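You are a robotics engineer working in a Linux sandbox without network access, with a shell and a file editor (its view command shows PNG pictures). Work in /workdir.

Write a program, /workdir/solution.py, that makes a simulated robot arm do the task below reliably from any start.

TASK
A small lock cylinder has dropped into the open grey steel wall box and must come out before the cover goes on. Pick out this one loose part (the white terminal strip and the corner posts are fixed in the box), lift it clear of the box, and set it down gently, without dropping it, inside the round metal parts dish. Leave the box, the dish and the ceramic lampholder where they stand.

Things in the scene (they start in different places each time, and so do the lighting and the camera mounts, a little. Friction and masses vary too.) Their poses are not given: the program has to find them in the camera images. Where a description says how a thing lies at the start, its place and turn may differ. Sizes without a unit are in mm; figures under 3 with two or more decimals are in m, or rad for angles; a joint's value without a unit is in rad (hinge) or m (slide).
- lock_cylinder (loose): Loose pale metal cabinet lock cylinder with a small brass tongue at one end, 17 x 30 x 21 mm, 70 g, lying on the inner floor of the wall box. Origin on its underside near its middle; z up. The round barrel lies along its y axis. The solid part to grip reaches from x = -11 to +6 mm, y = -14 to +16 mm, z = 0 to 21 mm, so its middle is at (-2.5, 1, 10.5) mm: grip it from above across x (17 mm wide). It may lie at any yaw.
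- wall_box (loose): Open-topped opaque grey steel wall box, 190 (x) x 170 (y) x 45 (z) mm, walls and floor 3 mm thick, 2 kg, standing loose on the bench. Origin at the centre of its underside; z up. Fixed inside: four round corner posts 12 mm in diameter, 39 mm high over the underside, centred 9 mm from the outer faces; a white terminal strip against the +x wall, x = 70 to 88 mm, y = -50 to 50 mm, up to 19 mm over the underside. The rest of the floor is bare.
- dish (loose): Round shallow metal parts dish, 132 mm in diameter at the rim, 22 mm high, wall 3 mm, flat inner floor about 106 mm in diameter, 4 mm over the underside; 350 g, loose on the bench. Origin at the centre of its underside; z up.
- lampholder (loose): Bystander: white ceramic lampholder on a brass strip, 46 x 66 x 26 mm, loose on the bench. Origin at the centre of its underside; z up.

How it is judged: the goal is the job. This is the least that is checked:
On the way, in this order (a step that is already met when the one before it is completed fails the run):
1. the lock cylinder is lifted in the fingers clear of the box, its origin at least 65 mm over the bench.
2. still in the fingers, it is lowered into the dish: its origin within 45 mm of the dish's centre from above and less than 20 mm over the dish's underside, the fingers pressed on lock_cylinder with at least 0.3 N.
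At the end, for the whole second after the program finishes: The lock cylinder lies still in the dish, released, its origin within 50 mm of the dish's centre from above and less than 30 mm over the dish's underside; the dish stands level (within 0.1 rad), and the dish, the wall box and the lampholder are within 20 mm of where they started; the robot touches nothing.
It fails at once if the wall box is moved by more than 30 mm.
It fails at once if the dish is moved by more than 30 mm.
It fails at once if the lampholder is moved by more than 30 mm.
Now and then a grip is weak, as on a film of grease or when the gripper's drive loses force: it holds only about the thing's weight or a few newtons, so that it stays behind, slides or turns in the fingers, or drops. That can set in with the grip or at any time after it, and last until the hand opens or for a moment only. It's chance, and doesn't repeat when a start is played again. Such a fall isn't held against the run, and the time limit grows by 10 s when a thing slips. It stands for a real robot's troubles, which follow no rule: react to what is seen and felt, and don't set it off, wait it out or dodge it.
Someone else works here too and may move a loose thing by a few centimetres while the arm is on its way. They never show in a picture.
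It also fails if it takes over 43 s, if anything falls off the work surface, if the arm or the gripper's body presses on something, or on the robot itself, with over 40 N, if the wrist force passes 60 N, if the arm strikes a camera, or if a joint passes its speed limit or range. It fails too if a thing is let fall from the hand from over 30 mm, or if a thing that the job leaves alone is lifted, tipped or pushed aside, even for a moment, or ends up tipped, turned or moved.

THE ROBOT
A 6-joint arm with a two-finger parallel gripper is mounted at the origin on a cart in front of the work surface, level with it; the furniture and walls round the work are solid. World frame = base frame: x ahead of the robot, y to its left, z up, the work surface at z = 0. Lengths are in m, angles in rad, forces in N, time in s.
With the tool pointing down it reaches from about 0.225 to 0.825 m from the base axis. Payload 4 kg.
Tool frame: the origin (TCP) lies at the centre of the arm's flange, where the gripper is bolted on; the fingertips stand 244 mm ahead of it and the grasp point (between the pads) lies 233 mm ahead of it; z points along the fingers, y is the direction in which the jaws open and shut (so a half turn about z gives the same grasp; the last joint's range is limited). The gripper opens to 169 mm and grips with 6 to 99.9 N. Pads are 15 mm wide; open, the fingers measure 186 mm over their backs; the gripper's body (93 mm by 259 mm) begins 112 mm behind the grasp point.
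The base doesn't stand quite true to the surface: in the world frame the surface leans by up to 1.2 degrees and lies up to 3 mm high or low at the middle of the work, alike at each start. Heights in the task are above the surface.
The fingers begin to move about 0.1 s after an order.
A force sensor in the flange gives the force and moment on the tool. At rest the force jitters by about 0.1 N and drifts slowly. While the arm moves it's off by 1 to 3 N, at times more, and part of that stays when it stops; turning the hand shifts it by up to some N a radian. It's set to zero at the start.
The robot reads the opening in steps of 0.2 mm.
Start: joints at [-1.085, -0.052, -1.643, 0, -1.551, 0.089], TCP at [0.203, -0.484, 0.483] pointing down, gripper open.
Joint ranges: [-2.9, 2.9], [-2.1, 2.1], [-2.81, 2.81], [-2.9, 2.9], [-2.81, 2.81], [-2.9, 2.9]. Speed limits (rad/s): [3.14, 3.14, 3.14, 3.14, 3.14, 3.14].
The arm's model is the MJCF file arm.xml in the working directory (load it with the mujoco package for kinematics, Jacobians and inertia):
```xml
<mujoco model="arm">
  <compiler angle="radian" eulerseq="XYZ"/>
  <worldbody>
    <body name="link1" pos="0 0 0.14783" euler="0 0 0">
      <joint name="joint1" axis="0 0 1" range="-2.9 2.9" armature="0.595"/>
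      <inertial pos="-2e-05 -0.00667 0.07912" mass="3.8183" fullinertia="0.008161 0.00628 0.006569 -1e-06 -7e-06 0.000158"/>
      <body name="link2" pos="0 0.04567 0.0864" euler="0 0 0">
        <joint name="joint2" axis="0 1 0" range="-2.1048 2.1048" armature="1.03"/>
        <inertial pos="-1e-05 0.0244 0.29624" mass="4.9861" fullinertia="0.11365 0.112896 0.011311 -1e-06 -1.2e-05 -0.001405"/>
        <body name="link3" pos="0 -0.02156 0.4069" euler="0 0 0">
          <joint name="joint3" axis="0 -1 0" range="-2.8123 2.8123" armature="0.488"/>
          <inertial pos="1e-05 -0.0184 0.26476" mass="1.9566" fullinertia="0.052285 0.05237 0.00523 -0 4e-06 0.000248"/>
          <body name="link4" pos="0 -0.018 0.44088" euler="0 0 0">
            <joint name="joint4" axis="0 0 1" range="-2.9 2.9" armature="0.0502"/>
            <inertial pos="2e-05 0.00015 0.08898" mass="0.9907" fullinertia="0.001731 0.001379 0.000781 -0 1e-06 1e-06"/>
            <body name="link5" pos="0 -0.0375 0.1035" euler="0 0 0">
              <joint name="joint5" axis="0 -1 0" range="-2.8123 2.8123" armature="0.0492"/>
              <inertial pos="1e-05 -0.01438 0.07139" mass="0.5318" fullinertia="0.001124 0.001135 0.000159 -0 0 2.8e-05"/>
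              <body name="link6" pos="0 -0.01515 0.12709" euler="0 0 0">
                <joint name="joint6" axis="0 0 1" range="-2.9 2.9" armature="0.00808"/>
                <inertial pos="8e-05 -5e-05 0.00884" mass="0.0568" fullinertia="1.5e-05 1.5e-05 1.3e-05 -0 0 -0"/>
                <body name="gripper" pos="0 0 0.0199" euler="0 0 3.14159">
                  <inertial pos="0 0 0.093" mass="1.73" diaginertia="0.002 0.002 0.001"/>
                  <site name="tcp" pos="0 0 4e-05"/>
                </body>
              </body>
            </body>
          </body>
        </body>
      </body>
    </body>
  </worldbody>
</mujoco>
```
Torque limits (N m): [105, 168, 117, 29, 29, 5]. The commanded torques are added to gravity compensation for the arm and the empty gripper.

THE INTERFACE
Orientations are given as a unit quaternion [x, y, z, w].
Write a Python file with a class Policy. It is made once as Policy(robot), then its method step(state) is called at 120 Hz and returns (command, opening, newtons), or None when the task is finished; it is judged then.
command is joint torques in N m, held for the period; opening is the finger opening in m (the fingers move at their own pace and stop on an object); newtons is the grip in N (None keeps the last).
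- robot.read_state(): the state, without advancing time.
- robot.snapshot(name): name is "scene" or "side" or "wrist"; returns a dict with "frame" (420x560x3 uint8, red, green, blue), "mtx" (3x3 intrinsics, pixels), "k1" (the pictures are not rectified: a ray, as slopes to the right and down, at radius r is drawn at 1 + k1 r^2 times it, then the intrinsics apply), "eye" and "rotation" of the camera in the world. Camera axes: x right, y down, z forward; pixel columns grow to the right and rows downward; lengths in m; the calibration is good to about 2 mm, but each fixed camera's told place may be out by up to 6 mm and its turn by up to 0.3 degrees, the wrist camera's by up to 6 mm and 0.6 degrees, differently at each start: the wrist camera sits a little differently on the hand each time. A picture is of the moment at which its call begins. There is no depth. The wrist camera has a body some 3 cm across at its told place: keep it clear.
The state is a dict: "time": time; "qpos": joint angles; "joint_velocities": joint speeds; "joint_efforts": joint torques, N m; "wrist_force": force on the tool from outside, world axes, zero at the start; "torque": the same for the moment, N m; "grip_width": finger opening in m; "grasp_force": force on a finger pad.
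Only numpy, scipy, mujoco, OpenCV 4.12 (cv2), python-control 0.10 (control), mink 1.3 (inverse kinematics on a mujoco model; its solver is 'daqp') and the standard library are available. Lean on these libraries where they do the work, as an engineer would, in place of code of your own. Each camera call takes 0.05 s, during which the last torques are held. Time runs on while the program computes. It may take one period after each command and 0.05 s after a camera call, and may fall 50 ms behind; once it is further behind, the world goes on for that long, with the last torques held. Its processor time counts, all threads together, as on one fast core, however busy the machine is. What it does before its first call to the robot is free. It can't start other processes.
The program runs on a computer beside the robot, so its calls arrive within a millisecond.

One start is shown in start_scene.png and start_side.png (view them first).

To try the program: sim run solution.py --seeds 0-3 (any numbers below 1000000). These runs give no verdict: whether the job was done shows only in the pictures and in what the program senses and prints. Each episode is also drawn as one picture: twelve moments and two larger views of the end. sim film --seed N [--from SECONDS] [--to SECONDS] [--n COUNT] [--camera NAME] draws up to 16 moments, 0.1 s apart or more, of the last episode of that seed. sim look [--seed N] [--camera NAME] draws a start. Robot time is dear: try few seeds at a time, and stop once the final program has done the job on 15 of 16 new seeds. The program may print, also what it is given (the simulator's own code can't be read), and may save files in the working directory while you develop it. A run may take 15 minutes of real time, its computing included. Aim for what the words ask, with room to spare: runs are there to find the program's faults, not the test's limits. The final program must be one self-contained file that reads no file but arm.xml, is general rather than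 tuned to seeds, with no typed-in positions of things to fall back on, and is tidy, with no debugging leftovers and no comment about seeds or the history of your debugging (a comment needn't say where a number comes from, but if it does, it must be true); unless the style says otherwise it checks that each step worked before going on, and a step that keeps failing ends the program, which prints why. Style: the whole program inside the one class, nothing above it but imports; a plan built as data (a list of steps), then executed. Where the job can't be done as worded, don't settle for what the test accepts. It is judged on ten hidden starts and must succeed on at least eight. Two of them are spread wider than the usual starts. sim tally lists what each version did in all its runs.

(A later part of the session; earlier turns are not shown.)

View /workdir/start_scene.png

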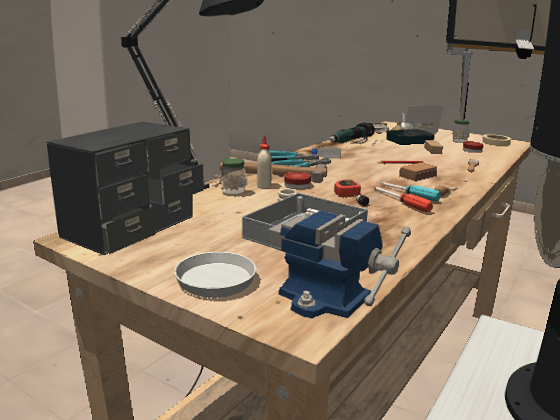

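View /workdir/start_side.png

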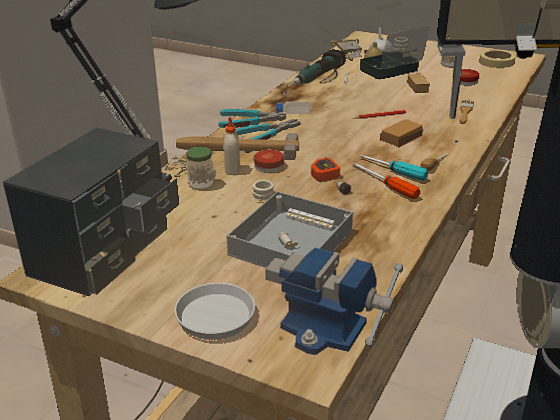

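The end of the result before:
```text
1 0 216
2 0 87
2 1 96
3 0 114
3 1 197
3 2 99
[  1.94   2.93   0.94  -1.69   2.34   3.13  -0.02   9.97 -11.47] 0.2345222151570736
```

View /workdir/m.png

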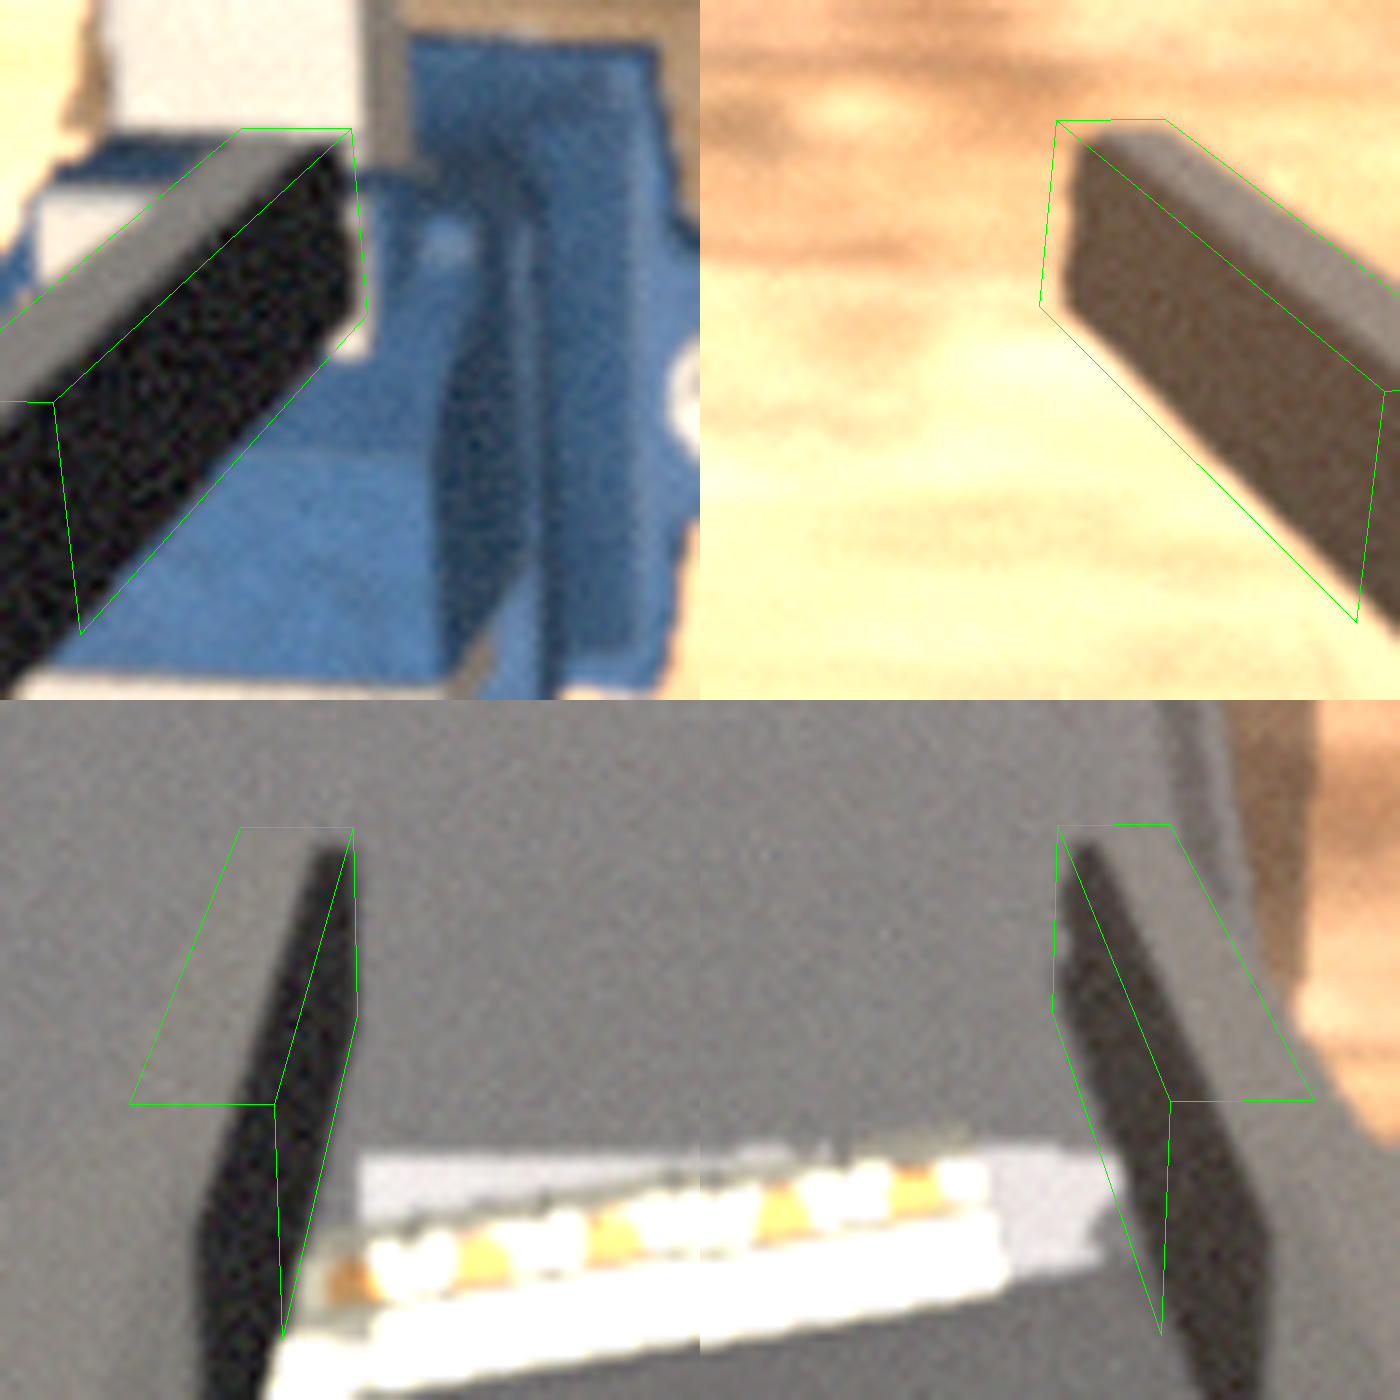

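```bash
cd /workdir; cat > solution.py <<'E'
from collections import Counter
from types import SimpleNamespace

import cv2
import mink
import mujoco
import numpy as np
from scipy.interpolate import CubicSpline
from scipy.optimize import least_squares
from scipy.spatial.transform import Rotation


class Policy:
    """Moves the lock cylinder from the wall box into the parts dish.

    Things are found with the wrist camera by their warmth, log(red / blue), which shadows
    hardly change: the box and the dish are colder than the wooden bench, and the cylinder
    lies in between. Heights are finished by touch. A pose is (x, y, yaw), and the position
    of the hand is that of the point between its fingertips.
    """

    DT = 1 / 120
    TRIES = 4                                   # failures of one step that end the program

    # Arm and hand
    FINGERTIPS = 0.244
    FINGER_THICKNESS, PAD_WIDTH = 0.0085, 0.015
    GRIP_FORCE = 30.0
    BANDWIDTH = 30.0
    WRIST_KP = np.array([0, 0, 0, 40, 40, 16])
    WRIST_KD = np.array([0, 0, 0, 0.5, 0.5, 0.2])
    DRY_FRICTION = np.array([1.1, 2.8, 2.8, 0.35, 0.45, 0.09])
    VISCOUS_FRICTION = np.array([1.5, 1.5, 1.5, 0.3, 0.3, 0.3])
    TORQUE_LIMIT = np.array([105, 168, 117, 29, 29, 5])
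    TOUCH_FORCE, BUMP_FORCE = 3.5, 9.0

    # Sizes of the things
    BOX_HALF, BOX_HEIGHT, BOX_WALL = np.array([0.095, 0.085]), 0.045, 0.003
    STRIP_X, STRIP_HALF, STRIP_HEIGHT = 0.079, np.array([0.009, 0.050]), 0.019
    POST_INSET, POST_RADIUS = 0.009, 0.006
    DISH_RADIUS, DISH_FLOOR_RADIUS, DISH_HEIGHT = 0.066, 0.053, 0.022
    PART_HALF, PART_AXIS = np.array([0.0155, 0.0085]), 0.0105   # long side first
    FLOOR = {"box": 0.003, "dish": 0.004, "bench": 0.0}

    # Places of the hand
    LOOKOUT = np.array([0.47, -0.25, 0.32])     # the wrist camera overlooks the work from here
    TRAVEL_HEIGHT, HOVER_HEIGHT, PEEK_HEIGHT = 0.135, 0.085, 0.040
    TIP_GAP = 0.0025                            # fingertips over the floor while gripping

    def __init__(self, robot):
        self.robot = robot
        # (name, action, step to go back to when the action fails)
        self.plan = [
            ("first look", self.first_look, "first look"),
            ("survey", self.survey, "survey"),
            ("aim", self.aim, "survey"),
            ("descend", self.descend, "aim"),
            ("grip", self.grip, "aim"),
            ("lift", self.lift, "survey"),
            ("carry", self.carry, "survey"),
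            ("lower", self.lower, "survey"),
            ("release", self.release, "survey"),
            ("check", self.check, "survey"),
        ]
        self.model = mujoco.MjModel.from_xml_path("arm.xml")
        self.model.opt.gravity[:] = 0           # the robot compensates gravity itself
        self.data = mujoco.MjData(self.model)
        self.kinematics = mink.Configuration(self.model)
        self.ik_task = mink.FrameTask("tcp", "site", position_cost=1.0, orientation_cost=1.0)
        self.sift = cv2.SIFT_create(nfeatures=700, contrastThreshold=0.01)
        cv2.setNumThreads(1)

        self.state = self.program = self.q_ref = None
        self.qd_ref = self.qdd_ref = self.integral = np.zeros(6)
        self.resting = False                    # no torque: friction holds the arm still
        self.opening = 0.045

        self.calibration = np.zeros(9)          # camera shift, camera turn, bench height and lean
        self.calibration_views, self.matches = [], []
        self.wood = None                        # warmth of the bench
        self.first_survey = None
        self.box = self.dish = self.part = self.part_zone = None
        self.grasp = None
        self.blocked = 0                        # descents in a row that met an obstacle
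        self.held_width = None                  # finger opening while the part is held
        self.lost_at = None                     # where the part last left the fingers
        self.askew = self.reseated = False

    # ------------------------------------------------------------------ execution

    def step(self, state):
        self.state = state
        if self.program is None:
            self.q_ref = np.array(state["qpos"])
            self.program = self.execute()
        try:
            next(self.program)
        except StopIteration:
            return None
        return self.torques(), self.opening, self.GRIP_FORCE

    def execute(self):
        """Runs the plan. An action yields once a period and returns None, or why it failed."""
        names = [name for name, _, _ in self.plan]
        failures = Counter()
        index = 0
        while index < len(self.plan):
            name, action, fallback = self.plan[index]
            problem = yield from action()
            if problem is None:
                index += 1
                continue
            failures[name] += 1
            print(f"{self.state['time']:.1f} s: {name} failed: {problem}")
            yield from self.back_off()
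            if failures[name] >= self.TRIES:
                print(f"Giving up: {name} failed {self.TRIES} times, last because {problem}.")
                return
            index = names.index(fallback)
        print(f"{self.state['time']:.1f} s: done, the lock cylinder lies in the dish.")

    def back_off(self):
        """Leaves the hand empty and above everything; a part still held is put back first."""
        if self.holding():
            pose, floor = self.grasp.pose, self.grasp.floor
            if np.linalg.norm(self.hand()[0][:2] - pose[:2]) > 0.005:
                yield from self.rise(self.TRAVEL_HEIGHT)
                yield from self.move(self.above(pose, self.TRAVEL_HEIGHT), pose[2])
            yield from self.feel_down(floor + self.TIP_GAP)
        self.held_width = None
        if self.grasp is not None:
            yield from self.set_fingers(self.grasp.opening)
        yield from self.rise(self.HOVER_HEIGHT)

    # ------------------------------------------------------------------ steps of the plan

    def first_look(self):
        """Takes the first of the pictures from which the camera's mount is calibrated."""
        self.calibrate((yield from self.look()))

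    def survey(self):
        """Finds the box, the dish and the cylinder from high up."""
        yield from self.rise(self.TRAVEL_HEIGHT)
        if not (yield from self.move(self.LOOKOUT, 0.0)):
            return "the hand met an obstacle"
        view = yield from self.look()
        self.calibrate(view)
        middle = view.eye[:2]
        self.wood = np.nanmedian(self.sample(view, self.grid(middle, 0.2, 0.004), 0.0))
        box, dish = self.find_box(view, middle, 0.36), self.find_dish(view, middle, 0.36)
        if box is None or dish is None:
            return f"the {'box' if box is None else 'dish'} is not to be seen"
        self.box, self.dish = box, dish
        if self.first_survey is None:
            self.first_survey = SimpleNamespace(view=view, box=box, dish=dish)
        places = [(box, 0.11, "box")]
        if self.lost_at is not None:
            places += [(dish, 0.07, "dish"), (self.lost_at, 0.22, "bench")]
        if not self.find_part(view, places, 0.0015):
            return "the cylinder is not to be seen"

    def aim(self):
        """Hovers over the cylinder until a fresh picture shows it between the fingers."""
        self.grasp = self.choose_grasp()
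        for _ in range(4):
            if self.grasp is None:
                break
            self.opening = self.grasp.opening
            pose = self.grasp.pose
            if not (yield from self.move(self.above(pose, self.HOVER_HEIGHT), pose[2])):
                return "the hand met an obstacle"
            view = yield from self.look()
            self.calibrate(view)
            if not self.track_part(view):
                return "the cylinder is no longer to be seen"
            self.grasp = self.choose_grasp()
            if self.grasp is not None and self.close_to(self.grasp.pose, pose, 0.010, 0.25):
                return None
        return "there is no room for the fingers" if self.grasp is None else "it keeps moving"

    def descend(self):
        """Lowers the open fingers round the cylinder and finds the floor by touch."""
        pose = self.grasp.pose
        floor = self.above(pose, self.FLOOR[self.part_zone])[2]
        yield from self.set_fingers(self.grasp.opening)
        yield from self.move(self.above(pose, self.HOVER_HEIGHT - 0.015), pose[2])
        touch = yield from self.feel_down(floor)
        if touch is None:
            return "no floor was felt"
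        if touch > floor + 0.011:
            self.blocked += 1
            return f"the hand was stopped {1000 * (touch - floor):.0f} mm over the floor"
        self.blocked = 0
        self.grasp.floor = touch
        yield from self.move([*pose[:2], touch + self.TIP_GAP], pose[2], guard=None)

    def grip(self):
        """Makes sure that the cylinder is still in place, then closes the fingers on it."""
        before = self.part
        view = yield from self.look()
        if not self.find_part(view, [(before, 0.06, self.part_zone)], 0.001):
            return "the cylinder is not between the fingers"
        if not self.close_to(self.part, before, 0.006, 0.35):
            return "the cylinder has moved"
        yield from self.set_fingers(0.0)
        yield from self.wait(0.15)
        width, force = self.state["grip_width"], self.state["grasp_force"]
        if not 0.012 < width < 0.036:
            return f"the fingers closed to {1000 * width:.0f} mm"
        if force < 0.4 * self.GRIP_FORCE:
            return f"the grip is only {force:.1f} N"
        self.held_width = width

    def lift(self):
        yield from self.rise(self.TRAVEL_HEIGHT)
        return self.grip_problem()

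    def carry(self):
        """Brings the cylinder over the dish, with the gripper's body lengthwise to the bench."""
        for _ in range(4):
            target = self.dish
            arrived = yield from self.move(self.above(target, self.TRAVEL_HEIGHT), 0.0)
            if not arrived:
                return self.grip_problem() or "the hand met an obstacle"
            dish = self.find_dish((yield from self.look()), target, 0.16)
            if dish is None:
                return "the dish is no longer to be seen"
            self.dish = dish
            if self.close_to(dish, target, 0.012):
                return self.grip_problem()
        return "the dish keeps moving"

    def lower(self):
        """Takes a last look at the dish, then lowers the cylinder until it touches."""
        for _ in range(4):
            target = self.dish
            if not (yield from self.move(self.above(target, self.PEEK_HEIGHT), 0.0)):
                return self.grip_problem() or "the hand met an obstacle"
            dish = self.find_dish((yield from self.look()), target, 0.14)
            if dish is not None:
                self.dish = dish
            if self.close_to(self.dish, target, 0.010):
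                break
        else:
            return "the dish keeps moving"
        # The touch at the pick tells how far the camera's idea of the bench's height is out.
        error = self.grasp.floor - self.above(self.grasp.pose, self.FLOOR[self.part_zone])[2]
        expected = self.above(target, self.FLOOR["dish"])[2] + error + self.TIP_GAP
        touch = yield from self.feel_down(expected)
        if not self.holding():
            return self.grip_problem()
        if touch is None:
            return "the dish's floor was not felt"
        self.askew = touch > expected + 0.007

    def release(self):
        self.held_width = None
        self.lost_at = self.hand()[0]
        yield from self.set_fingers(self.grasp.opening)
        if self.state["grip_width"] < self.grasp.opening - 0.004:
            return "the fingers did not open"
        yield from self.rise(self.HOVER_HEIGHT)

    def check(self):
        view = yield from self.look()
        self.part, self.part_zone = self.dish, "dish"
        if not self.track_part(view) or not self.close_to(self.part, self.dish, 0.042):
            return "the cylinder is not to be seen in the dish"
        if self.askew and not self.reseated:
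            self.reseated = True
            return "the cylinder had shifted in the fingers and was not set down flat"

    # ------------------------------------------------------------------ gripping

    def holding(self):
        return self.held_width is not None and self.state["grip_width"] > 0.010

    def grip_problem(self):
        if self.holding():
            return None
        self.lost_at = self.hand()[0]
        return "the cylinder slipped out of the fingers"

    def choose_grasp(self):
        """The best grasp with room for the fingers: across the barrel, failing that end to end."""
        across = [(0.0, self.PART_HALF[1], gap) for gap in (0.014, 0.010, 0.007, 0.004)]
        endwise = [(np.pi / 2, self.PART_HALF[0], gap) for gap in (0.010, 0.007, 0.004)]
        options = across + endwise if self.blocked < 2 else endwise + across
        pad = np.array([(u, v) for u in np.linspace(-0.5, 0.5, 4) * self.PAD_WIDTH
                        for v in (0.0, self.FINGER_THICKNESS)])
        for turn, half, gap in options:
            yaw = self.wrap(self.part[2] + turn, 0.3 * self.hand()[1])
            pose = np.array([*self.part[:2], yaw])
            finger = pad + [0.0, half + gap]
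            if self.clearance(self.to_world(pose, np.vstack([finger, -finger]))).min() > 0.003:
                return SimpleNamespace(pose=pose, opening=2 * (half + gap), floor=None)
        return None

    def clearance(self, xy):
        """Distance from points to the nearest wall, post or strip of the box, or wall of the dish."""
        local = self.to_local(self.box, xy)
        wall = np.abs(self.rectangle(local, self.BOX_HALF - self.BOX_WALL / 2)) - self.BOX_WALL / 2
        strip = self.rectangle(local - [self.STRIP_X, 0.0], self.STRIP_HALF)
        post = self.disc(np.abs(local) - self.BOX_HALF + self.POST_INSET, self.POST_RADIUS)
        dish = np.maximum(self.disc(xy - self.dish[:2], self.DISH_RADIUS),
                          -self.disc(xy - self.dish[:2], self.DISH_FLOOR_RADIUS + 0.002))
        return np.minimum.reduce([wall, strip, post, dish])

    def set_fingers(self, opening):
        """Orders an opening and waits until the fingers have reached it or stopped."""
        self.opening = opening
        widths = []
        while len(widths) < 1.5 / self.DT:
            widths.append(self.state["grip_width"])
            stopped = len(widths) > 0.35 / self.DT and np.ptp(widths[-12:]) < 0.0005
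            if stopped or abs(widths[-1] - opening) < 0.001:
                return
            yield

    # ------------------------------------------------------------------ motion

    def torques(self):
        """Joint tracking: inverse dynamics and friction fed forward, PID on the error."""
        if self.resting:
            self.integral = np.zeros(6)
            return np.zeros(6)
        error = self.q_ref - self.state["qpos"]
        rate = self.qd_ref - self.state["joint_velocities"]
        self.data.qpos[:], self.data.qvel[:] = self.state["qpos"], self.qd_ref
        mujoco.mj_forward(self.model, self.data)
        spring, rest = np.zeros(6), np.zeros(6)
        mujoco.mj_mulM(self.model, self.data, spring, self.BANDWIDTH ** 2 * error)
        mujoco.mj_mulM(self.model, self.data, rest, self.qdd_ref + 1.5 * self.BANDWIDTH * rate)
        spring += self.WRIST_KP * error
        limit = 3 * self.DRY_FRICTION
        self.integral = np.clip(self.integral + 4 * self.DT * spring, -limit, limit)
        friction = (self.DRY_FRICTION * np.tanh(self.qd_ref / 0.01)
                    + self.VISCOUS_FRICTION * self.qd_ref)
        total = spring + rest + self.WRIST_KD * rate + self.integral + friction + self.data.qfrc_bias
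        return np.clip(total, -self.TORQUE_LIMIT, self.TORQUE_LIMIT)

    def tool(self, q):
        self.kinematics.update(q)
        return self.kinematics.get_transform_frame_to_world("tcp", "site")

    def hand(self):
        """Position of the fingertips and heading of the hand, as commanded."""
        tool = self.tool(self.q_ref)
        axes = tool.rotation().as_matrix()
        return tool.translation() + self.FINGERTIPS * axes[:, 2], np.arctan2(axes[1, 0], axes[0, 0])

    def joint_path(self, goal, yaw):
        """Spline, over 0..1, of the joint angles along a straight line with the tool pointing down."""
        start, start_yaw = self.hand()
        knots = np.linspace(0, 1, 4 + int(np.linalg.norm(goal - start) / 0.06))
        path = [self.q_ref]
        for s in knots[1:]:
            down = (mink.SO3.from_z_radians(start_yaw + s * (yaw - start_yaw))
                    @ mink.SO3.from_x_radians(np.pi))
            flange = start + s * (goal - start) + [0, 0, self.FINGERTIPS]
            self.ik_task.set_target(mink.SE3.from_rotation_and_translation(down, flange))
            for _ in range(10):
                change = mink.solve_ik(self.kinematics, [self.ik_task], 1.0, "daqp", damping=1e-8)
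                self.kinematics.integrate_inplace(change, 1.0)
                if np.abs(change).max() < 1e-3:
                    break
            path.append(self.kinematics.q)
        return CubicSpline(knots, path)

    def follow(self, path, progress, guard, axes=slice(None)):
        """Tracks the path through the given fractions, one a period. Stops early and returns
        False if the force changes quickly by more than the guard, or a held part is lost."""
        speed = np.gradient(progress, self.DT)
        acceleration = np.gradient(speed, self.DT)
        baseline = force = np.array(self.state["wrist_force"])
        for s, sd, sdd in zip(progress, speed, acceleration):
            self.q_ref, self.qd_ref = path(s), path(s, 1) * sd
            self.qdd_ref = path(s, 2) * sd ** 2 + path(s, 1) * sdd
            yield
            force = force + 0.6 * (self.state["wrist_force"] - force)
            baseline = baseline + 0.02 * (force - baseline)
            if guard is not None and np.linalg.norm((force - baseline)[axes]) > guard:
                self.halt()
                return False
            if self.held_width is not None and not self.holding():
                yield from self.brake()
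                return False
        self.qd_ref = self.qdd_ref = np.zeros(6)
        return True

    def halt(self):
        """Holds the arm where it is, without pressing on."""
        self.q_ref = np.array(self.state["qpos"])
        self.qd_ref = self.qdd_ref = self.integral = np.zeros(6)

    def brake(self, periods=24):
        self.qdd_ref = -self.qd_ref / (periods * self.DT)
        for _ in range(periods):
            self.qd_ref = self.qd_ref + self.qdd_ref * self.DT
            self.q_ref = self.q_ref + self.qd_ref * self.DT
            yield
        self.qd_ref = self.qdd_ref = np.zeros(6)

    def move(self, goal, yaw, guard=1.7 * BUMP_FORCE):
        """Minimum-jerk move in a straight line; returns whether it got there."""
        goal = np.asarray(goal)
        distance = np.linalg.norm(goal - self.hand()[0])
        path = self.joint_path(goal, yaw)
        swing = np.abs(path(1.0) - path(0.0)).max()
        duration = max(0.25, 2.6 * np.sqrt(distance), 1.1 * swing, np.sqrt(swing))
        u = np.linspace(0, 1, int(duration / self.DT))
        return (yield from self.follow(path, u ** 3 * (10 - 15 * u + 6 * u ** 2), guard))

    def rise(self, height):
        position, yaw = self.hand()
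        goal = self.above(position, height)
        if goal[2] > position[2] + 0.003:
            yield from self.move(goal, yaw, guard=None)

    def feel_down(self, expected):
        """Goes straight down, creeping near the expected height of the fingertips at contact.
        Returns their height when something was felt, or None."""
        for end, speed, guard in ((expected + 0.010, 0.06, self.BUMP_FORCE),
                                  (expected - 0.012, 0.015, self.TOUCH_FORCE)):
            position, yaw = self.hand()
            depth = position[2] - end
            if depth < 0.002:
                continue
            ramp = np.hanning(20)
            speeds = np.convolve(np.ones(int(depth / speed / self.DT)), ramp)
            path = self.joint_path(np.array([*position[:2], end]), yaw)
            if not (yield from self.follow(path, np.cumsum(speeds) / speeds.sum(), guard, slice(2, 3))):
                return self.hand()[0][2]
        return None

    def wait(self, seconds):
        for _ in range(round(seconds / self.DT)):
            yield

    # ------------------------------------------------------------------ camera

    def look(self):
        """Lets the arm come to rest and takes a picture with the wrist camera."""
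        for count in range(60):
            yield
            if count >= 10 and np.abs(self.state["joint_velocities"][:5]).max() < 0.006:
                break
        self.resting = True
        yield
        shot = self.robot.snapshot("wrist")
        self.resting = False
        colour = cv2.GaussianBlur(shot["frame"].astype(np.float32) + 4, (0, 0), 0.7)
        view = SimpleNamespace(
            grey=cv2.cvtColor(shot["frame"], cv2.COLOR_RGB2GRAY),
            warmth=np.log(colour[..., 0] / colour[..., 2]), mtx=np.asarray(shot["mtx"]), k1=shot["k1"],
            told_eye=np.asarray(shot["eye"]), told_axes=Rotation.from_quat(shot["rotation"]).as_matrix())
        view.eye, view.axes = self.camera_pose(view, self.calibration)
        self.blank_gripper(view)
        return view

    def blank_gripper(self, view):
        """Marks the pixels that the fingers and the gripper's body cover as unknown."""
        tool = self.tool(np.array(self.state["qpos"])).as_matrix()

        def pixels(points):
            return self.project(view, np.array(points) @ tool[:3, :3].T + tool[:3, 3])

        hidden = np.zeros(view.warmth.shape, np.uint8)
        half = self.state["grip_width"] / 2
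        for side in (-1, 1):
            corners = [(x, side * (half + y), z) for x in (-0.009, 0.009)
                       for z, back in ((self.FINGERTIPS, 0.009), (0.165, 0.016)) for y in (-0.001, back)]
            cv2.fillConvexPoly(hidden, cv2.convexHull(pixels(corners).round().astype(np.int32)), 1)
        hidden[int(pixels([(0.012, 0.0, 0.160)])[0, 1]):] = 1
        view.warmth[hidden > 0] = np.nan

    def calibrate(self, view):
        """Refines the camera's mount and the bench's plane so that the grain of the wood falls
        in the same place in all pictures."""
        if len(self.calibration_views) >= 3:
            return
        wooden = ((view.warmth > 0.27) & (view.warmth < 0.9)).astype(np.uint8)
        points, view.descriptors = self.sift.detectAndCompute(
            view.grey[:280], cv2.erode(wooden, np.ones((11, 11)))[:280])
        if len(points) < 2:
            return
        lens = np.array([view.k1, 0, 0, 0])
        slopes = cv2.undistortPoints(cv2.KeyPoint_convert(points)[:, None], view.mtx, lens)[:, 0]
        view.rays = np.c_[slopes, np.ones(len(slopes))]

        def gaps(values, matches):
            return np.vstack([self.on_bench(a, i, values) - self.on_bench(b, j, values)
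                              for a, i, b, j in matches])

        for other in self.calibration_views:
            pairs = [(m.queryIdx, m.trainIdx)
                     for m, n in cv2.BFMatcher().knnMatch(view.descriptors, other.descriptors, k=2)
                     if m.distance < 0.8 * n.distance]
            if pairs:
                i, j = np.array(pairs).T
                near = np.linalg.norm(gaps(self.calibration, [(view, i, other, j)]), axis=1) < 0.025
                if near.sum() >= 8:
                    self.matches.append((view, i[near], other, j[near]))
        self.calibration_views.append(view)
        if not self.matches:
            return
        spread = np.array([0.004] * 3 + [0.006] * 3 + [0.002, 0.012, 0.012])
        fit = least_squares(lambda x: np.r_[gaps(x * spread, self.matches).ravel() / 0.0005, x],
                            self.calibration / spread, loss="soft_l1", ftol=1e-4, max_nfev=25)
        self.calibration = fit.x * spread
        for each in self.calibration_views:
            each.eye, each.axes = self.camera_pose(each, self.calibration)

    @staticmethod
    def camera_pose(view, values):
        return view.told_eye + view.told_axes @ values[:3], view.told_axes @ cv2.Rodrigues(values[3:6])[0]

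    def on_bench(self, view, indices, values):
        """Where the rays of some of a view's features meet the bench."""
        eye, axes = self.camera_pose(view, values)
        rays = view.rays[indices] @ axes.T
        drop = eye[2] - values[6] - (eye[:2] - self.LOOKOUT[:2]) @ values[7:]
        return eye[:2] + rays[:, :2] * (drop / (rays[:, :2] @ values[7:] - rays[:, 2]))[:, None]

    def bench_height(self, xy):
        return self.calibration[6] + (xy - self.LOOKOUT[:2]) @ self.calibration[7:]

    def above(self, place, height):
        return np.array([*place[:2], self.bench_height(place[:2]) + height])

    @staticmethod
    def project(view, points):
        local = (points - view.eye) @ view.axes
        slopes = local[..., :2] / local[..., 2:]
        radius2 = np.minimum((slopes ** 2).sum(-1, keepdims=True), 2.0)
        return slopes * (1 + view.k1 * radius2) * np.diag(view.mtx)[:2] + view.mtx[:2, 2]

    def sample(self, view, xy, height):
        """Warmth at a 2-D array of places at some height over the bench; NaN where unseen."""
        pixels = self.project(view, np.dstack([xy, self.bench_height(xy) + height]))
        return cv2.remap(view.warmth, pixels.astype(np.float32), None, cv2.INTER_LINEAR,
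                         borderValue=np.nan)

    def seen_at(self, view, xy, height, other):
        """Where the lines of sight to points at one height cross another height."""
        eye = view.eye[2] - self.bench_height(view.eye[:2])
        return view.eye[:2] + (xy - view.eye[:2]) * (eye - other) / (eye - height)

    # ------------------------------------------------------------------ finding things

    def coldness(self, view, xy, height):
        """+1 on bare metal, -1 on wood, 0 where unseen."""
        return np.nan_to_num(np.clip((0.55 * self.wood - self.sample(view, xy, height)) / 0.06, -1, 1))

    def find_box(self, view, near, reach, yaws=np.arange(0, np.pi, 0.1)):
        """Pose of the box, its +x side being the one with the terminal strip, or None."""
        xy = self.grid(near, reach, 0.005)
        pose, _ = self.match(self.coldness(view, xy, self.BOX_HEIGHT), xy,
                             lambda p: self.rectangle(p, self.BOX_HALF), 0.115, 0.015, yaws, 0.14)
        points, normals = self.rectangle_outline(self.BOX_HALF, 0.9, 16)

        def heights(pose):      # a wall that faces the camera meets the wood at its foot
            facing = ((self.to_local(pose, view.eye[:2]) - points) * normals).sum(1) > 0
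            return np.where(facing, 0.0, self.BOX_HEIGHT)[:, None]

        pose, share = self.fit_outline(view, pose, points, normals, heights, 0.014, 1)
        if share < 0.35:
            return None
        screws = self.grid([self.STRIP_X - 0.003, 0.0], 0.045, 0.0015)[:, 26:35]
        brass = [np.percentile(np.nan_to_num(self.sample(
            view, self.to_world(pose, side * screws), self.STRIP_HEIGHT)), 95) for side in (1, -1)]
        if len(yaws) > 15 and brass[1] > brass[0]:
            pose[2] += np.pi
        return pose

    def find_dish(self, view, near, reach):
        xy = self.grid(near, reach, 0.003)
        pose, _ = self.match(self.coldness(view, xy, self.DISH_HEIGHT), xy,
                             lambda p: self.disc(p, self.DISH_RADIUS), 0.085, 0.015, [0.0], 0.085)
        angles = np.linspace(0, 2 * np.pi, 60, endpoint=False)
        normals = np.c_[np.cos(angles), np.sin(angles)]
        pose, share = self.fit_outline(view, pose, self.DISH_RADIUS * normals, normals,
                                       lambda _: self.DISH_HEIGHT, 0.009, 1)
        return pose if share > 0.35 else None

    def track_part(self, view):
        """Finds the cylinder again from close by, and first whatever it lies in."""
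        if self.part_zone == "box":
            box = self.find_box(view, self.box, 0.19, self.box[2] + np.linspace(-0.5, 0.5, 11))
            self.box = self.box if box is None else box
        elif self.part_zone == "dish":
            dish = self.find_dish(view, self.dish, 0.14)
            self.dish = self.dish if dish is None else dish
        return self.find_part(view, [(self.part, 0.08, self.part_zone)], 0.001)

    def find_part(self, view, places, cell):
        """Looks for the cylinder in each (centre, reach, zone); keeps the best and says if found."""
        found = []
        for centre, reach, zone in places:
            xy = self.grid(centre, reach, cell)
            height = self.FLOOR[zone] + self.PART_AXIS
            pose, score = self.match(self.part_evidence(view, xy, height, zone), xy,
                                     lambda p: self.rectangle(p, self.PART_HALF), 0.022, 0.006,
                                     np.arange(0, np.pi, np.pi / 18), 0.027)
            found.append((score, pose, zone, height))
        score, pose, zone, height = max(found, key=lambda each: each[0])
        if score < 0.35:
            return False
        points, normals = self.rectangle_outline(self.PART_HALF, 0.65, 12)
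        fitted, share = self.fit_outline(view, pose, points, normals, lambda _: height, 0.004,
                                         1 if zone == "bench" else -1)
        self.part = fitted if share > 0.5 and self.close_to(fitted, pose, 0.004, 0.3) else pose
        self.part_zone = zone
        return True

    def part_evidence(self, view, xy, height, zone):
        """Map, 0..1, of what is coloured like the cylinder rather than like the zone's floor."""
        warmth = self.sample(view, xy, height)
        if zone == "bench":
            first = self.first_survey
            clutter = self.sample(first.view, xy, height) < 0.7 * self.wood
            clutter &= self.bare_bench(first.view, xy, height, first.box, first.dish)
            inside = self.bare_bench(view, xy, height, self.box, self.dish) & ~clutter
            evidence = (0.85 * self.wood - warmth) / (0.25 * self.wood)
        else:
            if zone == "box":
                rim = self.to_local(self.box, self.seen_at(view, xy, height, self.BOX_HEIGHT))
                inside = (self.rectangle(rim, self.BOX_HALF) < -0.004) & (self.clearance(xy) > 0.002)
                inside &= self.rectangle(self.to_local(self.box, xy), self.BOX_HALF) < 0
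            else:
                inside = self.disc(xy - self.dish[:2], self.DISH_FLOOR_RADIUS + 0.003) < 0
            floor = warmth[inside & np.isfinite(warmth)]
            evidence = (warmth - (np.median(floor) if floor.size else np.nan) - 0.015) / 0.06
        return np.where(inside, np.nan_to_num(np.clip(evidence, 0, 1)), 0)

    def bare_bench(self, view, xy, height, box, dish):
        """Which lines of sight pass clear of the box and the dish."""
        free = self.disc(self.seen_at(view, xy, height, self.DISH_HEIGHT) - dish[:2], self.DISH_RADIUS) > 0.003
        for level in (0.0, self.BOX_HEIGHT):
            free &= self.rectangle(self.to_local(box, self.seen_at(view, xy, height, level)), self.BOX_HALF) > 0.003
        return free

    def match(self, evidence, xy, distance, unused, ring, yaws, size):
        """Pose at which a shape, given by its signed distance, has most evidence inside it and
        least in a ring round it; and the difference of the two means."""
        offsets = self.grid([0.0, 0.0], size, xy[0, 1, 0] - xy[0, 0, 0])
        best, best_score = None, -np.inf
        for yaw in yaws:
            away = distance(self.to_local([0.0, 0.0, yaw], offsets))
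            inner, outer = away < 0, (away >= 0) & (away < ring)
            kernel = (inner / inner.sum() - outer / outer.sum()).astype(np.float32)
            scores = cv2.filter2D(evidence.astype(np.float32), -1, kernel, borderType=cv2.BORDER_CONSTANT)
            _, score, _, (column, row) = cv2.minMaxLoc(scores)
            if score > best_score:
                best, best_score = np.array([*xy[row, column], yaw]), score
        return best, best_score

    def fit_outline(self, view, pose, points, normals, heights, reach, sign):
        """Fits an outline to the steps in warmth (rising outwards for sign 1) near it.
        Returns the pose and the share of the outline that lies on a step."""
        for span in (reach, reach / 2):
            offsets = np.linspace(-span, span, 29)
            probes = self.to_world(pose, points[:, None] + offsets[:, None] * normals[:, None])
            profile = sign * self.sample(view, probes, heights(pose))
            steps = np.nan_to_num(profile[:, 4:] - profile[:, :-4])
            peak = steps.argmax(1)
            valid = (steps.max(1) > 0.012) & np.isfinite(profile).all(1)
            if valid.sum() < 8:
                return pose, 0.0
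            edges = probes[np.arange(len(points)), peak + 2][valid]

            def misfit(change):
                away = ((self.to_local(pose + change, edges) - points[valid]) * normals[valid]).sum(1)
                return np.r_[away / 0.001, change / [0.03, 0.03, 0.5]]

            fit = least_squares(misfit, np.zeros(3), loss="soft_l1", x_scale=[0.001, 0.001, 0.02], ftol=1e-4)
            pose = pose + fit.x
        return pose, np.sum(np.abs(fit.fun[:-3]) < 2) / len(points)

    # ------------------------------------------------------------------ plane geometry

    @staticmethod
    def grid(centre, reach, cell):
        ticks = cell * np.arange(-round(reach / cell), round(reach / cell) + 1)
        return np.dstack(np.meshgrid(centre[0] + ticks, centre[1] + ticks))

    @staticmethod
    def to_world(pose, points):
        c, s = np.cos(pose[2]), np.sin(pose[2])
        return points @ np.array([[c, s], [-s, c]]) + pose[:2]

    @staticmethod
    def to_local(pose, points):
        c, s = np.cos(pose[2]), np.sin(pose[2])
        return (points - pose[:2]) @ np.array([[c, -s], [s, c]])

    @staticmethod
    def rectangle(points, half):
        return np.maximum(np.abs(points[..., 0]) - half[0], np.abs(points[..., 1]) - half[1])

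    @staticmethod
    def disc(points, radius):
        return np.hypot(points[..., 0], points[..., 1]) - radius

    @staticmethod
    def rectangle_outline(half, span, count):
        """Points and outward normals along the middle part of each side."""
        normals = np.repeat([[1.0, 0.0], [0.0, 1.0], [-1.0, 0.0], [0.0, -1.0]], count, axis=0)
        along = np.tile(np.linspace(-span, span, count), 4)[:, None]
        return (normals + along * normals[:, ::-1]) * half, normals

    @staticmethod
    def wrap(angle, near=0.0):
        """The angle, give or take half turns, that lies closest to another."""
        return near + (angle - near + np.pi / 2) % np.pi - np.pi / 2

    def close_to(self, a, b, distance, angle=np.inf):
        return np.linalg.norm(a[:2] - b[:2]) < distance and abs(self.wrap(a[2] - b[2])) < angle
E
sed -i 's/, 0.115, 0.015, yaws, 0.14)/, 0.015, yaws, 0.15)/; s/, 0.085, 0.015, \[0.0\], 0.085)/, 0.015, [0.0], 0.085)/; s/self.PART_HALF), 0.022, 0.006,/self.PART_HALF), 0.006,/; s/distance, unused, ring/distance, ring/' solution.py
cat > dev/tail.py <<'E'


import pickle, time as _t
_Base = Policy
class Policy(_Base):
    HOOK = None
    def __init__(s, robot):
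        s.shots=[]; s.log=[]; s.ev=[]
        class R:
            def snapshot(_, n):
                c=robot.snapshot(n); s.shots.append(dict(c, st=dict(s.state), step=s.cur)); return c
        super().__init__(R())
        def wrap(name,f):
            def g():
                s.cur=name; s.ev.append((s.state['time'],name)); n=len(s.shots)
                return (yield from f())
            return g
        s.plan=[(n,wrap(n,f),b) for n,f,b in s.plan]
    def match(s,ev,xy,*a):
        p,sc=super().match(ev,xy,*a); s.shots[-1].setdefault('m',[]).append(round(sc,2)); return p,sc
    def fit_outline(s,*a):
        p,sh=super().fit_outline(*a); s.shots[-1].setdefault('f',[]).append(round(float(sh),2)); return p,sh
    def feel_down(s,e):
        t=yield from super().feel_down(e); print(' feel',s.cur,round(s.state['time'],1),None if t is None else round(1e3*(t-e),1)); return t
    def step(s,st):
        n=len(s.shots); t=_t.process_time(); r=super().step(st)
        if len(s.shots)>n: s.shots[-1].update(cpu=_t.process_time()-t,box=s.box,dish=s.dish,part=s.part,zone=s.part_zone,cal=s.calibration.copy(),wood=s.wood)
        s.log.append(np.r_[st['time'],s.q_ref,st['qpos'],st['wrist_force'],st['grip_width'],st['grasp_force'],st['joint_velocities']])
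        if r is None or (st['time']>41 and len(s.log)%60==0):
            nm='dev/r_%d.pkl'%(_t.time()*1000) if not hasattr(s,'nm') else s.nm; s.nm=nm
            pickle.dump((s.shots,np.array(s.log),s.ev),open(nm,'wb'))
        if r is None: print(' ',s.nm,'box',s.first_survey and s.first_survey.box.round(3),'dish',s.dish is not None and s.dish[:2].round(3),'grasp',s.grasp and s.grasp.pose.round(3),'cal',(s.calibration*1e3).round(1),[len(m[1]) for m in s.matches])
        if r is not None and s.HOOK: r=s.HOOK(r)
        return r
E
cat > dev/show.py <<'E'
import sys,pickle,cv2,numpy as np
sys.path.insert(0,'.');from solution import Policy
from types import SimpleNamespace as N
from scipy.spatial.transform import Rotation as Ro
P=Policy(None);rows=[]
for f in sys.argv[1:]:
    S,L,E=pickle.load(open(f,'rb'));T=[]
    for c in S[1:]:
        P.calibration=c['cal'];v=N(mtx=c['mtx'],k1=c['k1'],told_eye=c['eye'],told_axes=Ro.from_quat(c['rotation']).as_matrix());v.eye,v.axes=P.camera_pose(v,c['cal'])
        im=c['frame'][:,:,::-1].copy()
        def dr(pose,pts,h,col):
            if pose is None:return
            xy=P.to_world(pose,pts);cv2.polylines(im,[(P.project(v,np.c_[xy,P.bench_height(xy)+h])*16).astype(np.int32)],True,col,1,cv2.LINE_AA,4)
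        q=np.array([[1,1],[1,-1],[-1,-1],[-1,1]]);a=np.linspace(0,6.28,40)
        dr(c['box'],q*P.BOX_HALF,.045,(0,255,0));dr(c['box'],q*P.STRIP_HALF+[.079,0],.019,(255,0,255));dr(c['dish'],.066*np.c_[np.cos(a),np.sin(a)],.022,(255,0,0));dr(c['part'],q*P.PART_HALF,.0135,(0,0,255))
        im=im[:300,(0 if c['step']=='survey' else 130):(560 if c['step']=='survey' else 430)].copy()
        cv2.putText(im,f"{c['step']} {c['st']['time']:.1f} cpu{c['cpu']:.2f}",(2,12),0,.45,(255,0,0));cv2.putText(im,f"{c.get('m')} {c.get('f')}",(2,294),0,.45,(0,255,255));T.append(im)
    r=np.hstack(T)
    while r.shape[1]>0: k=r[:,:2060];rows.append(np.pad(k,((0,0),(0,2060-k.shape[1]),(0,0))));r=r[:,2060:]
cv2.imwrite('m.png',np.vstack(rows))
E
cat solution.py dev/tail.py > dbg.py; sim run dbg.py --seeds 1
```

```text
seed 1: ran (25.42 s, 0.26 s of it while the program computed)
  peaks (forces smoothed over 0.04 s; joint_speed as a share of its limit): {'wrist_N': 18.67, 'joint_speed': 0.55}
  printed:
     feel descend 5.9 -1.9
     feel lower 10.9 27.5
    12.0 s: check failed: the cylinder had shifted in the fingers and was not set down flat
     feel descend 18.2 -1.3
     feel lower 22.9 -0.6
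    24.1 s: done, the lock cylinder lies in the dish.
      dev/r_1799217924530.pkl box [ 0.478 -0.25   3.339] dish [ 0.633 -0.075] grasp [ 0.605 -0.067 -0.153] cal [  0.1  -0.2   4.2   1.2   2.4  -0.5   0.8   6.7 -13.4] [34]
seed 1 drawn, picture: /workdir/pics/film_3_1.png
1 run
```

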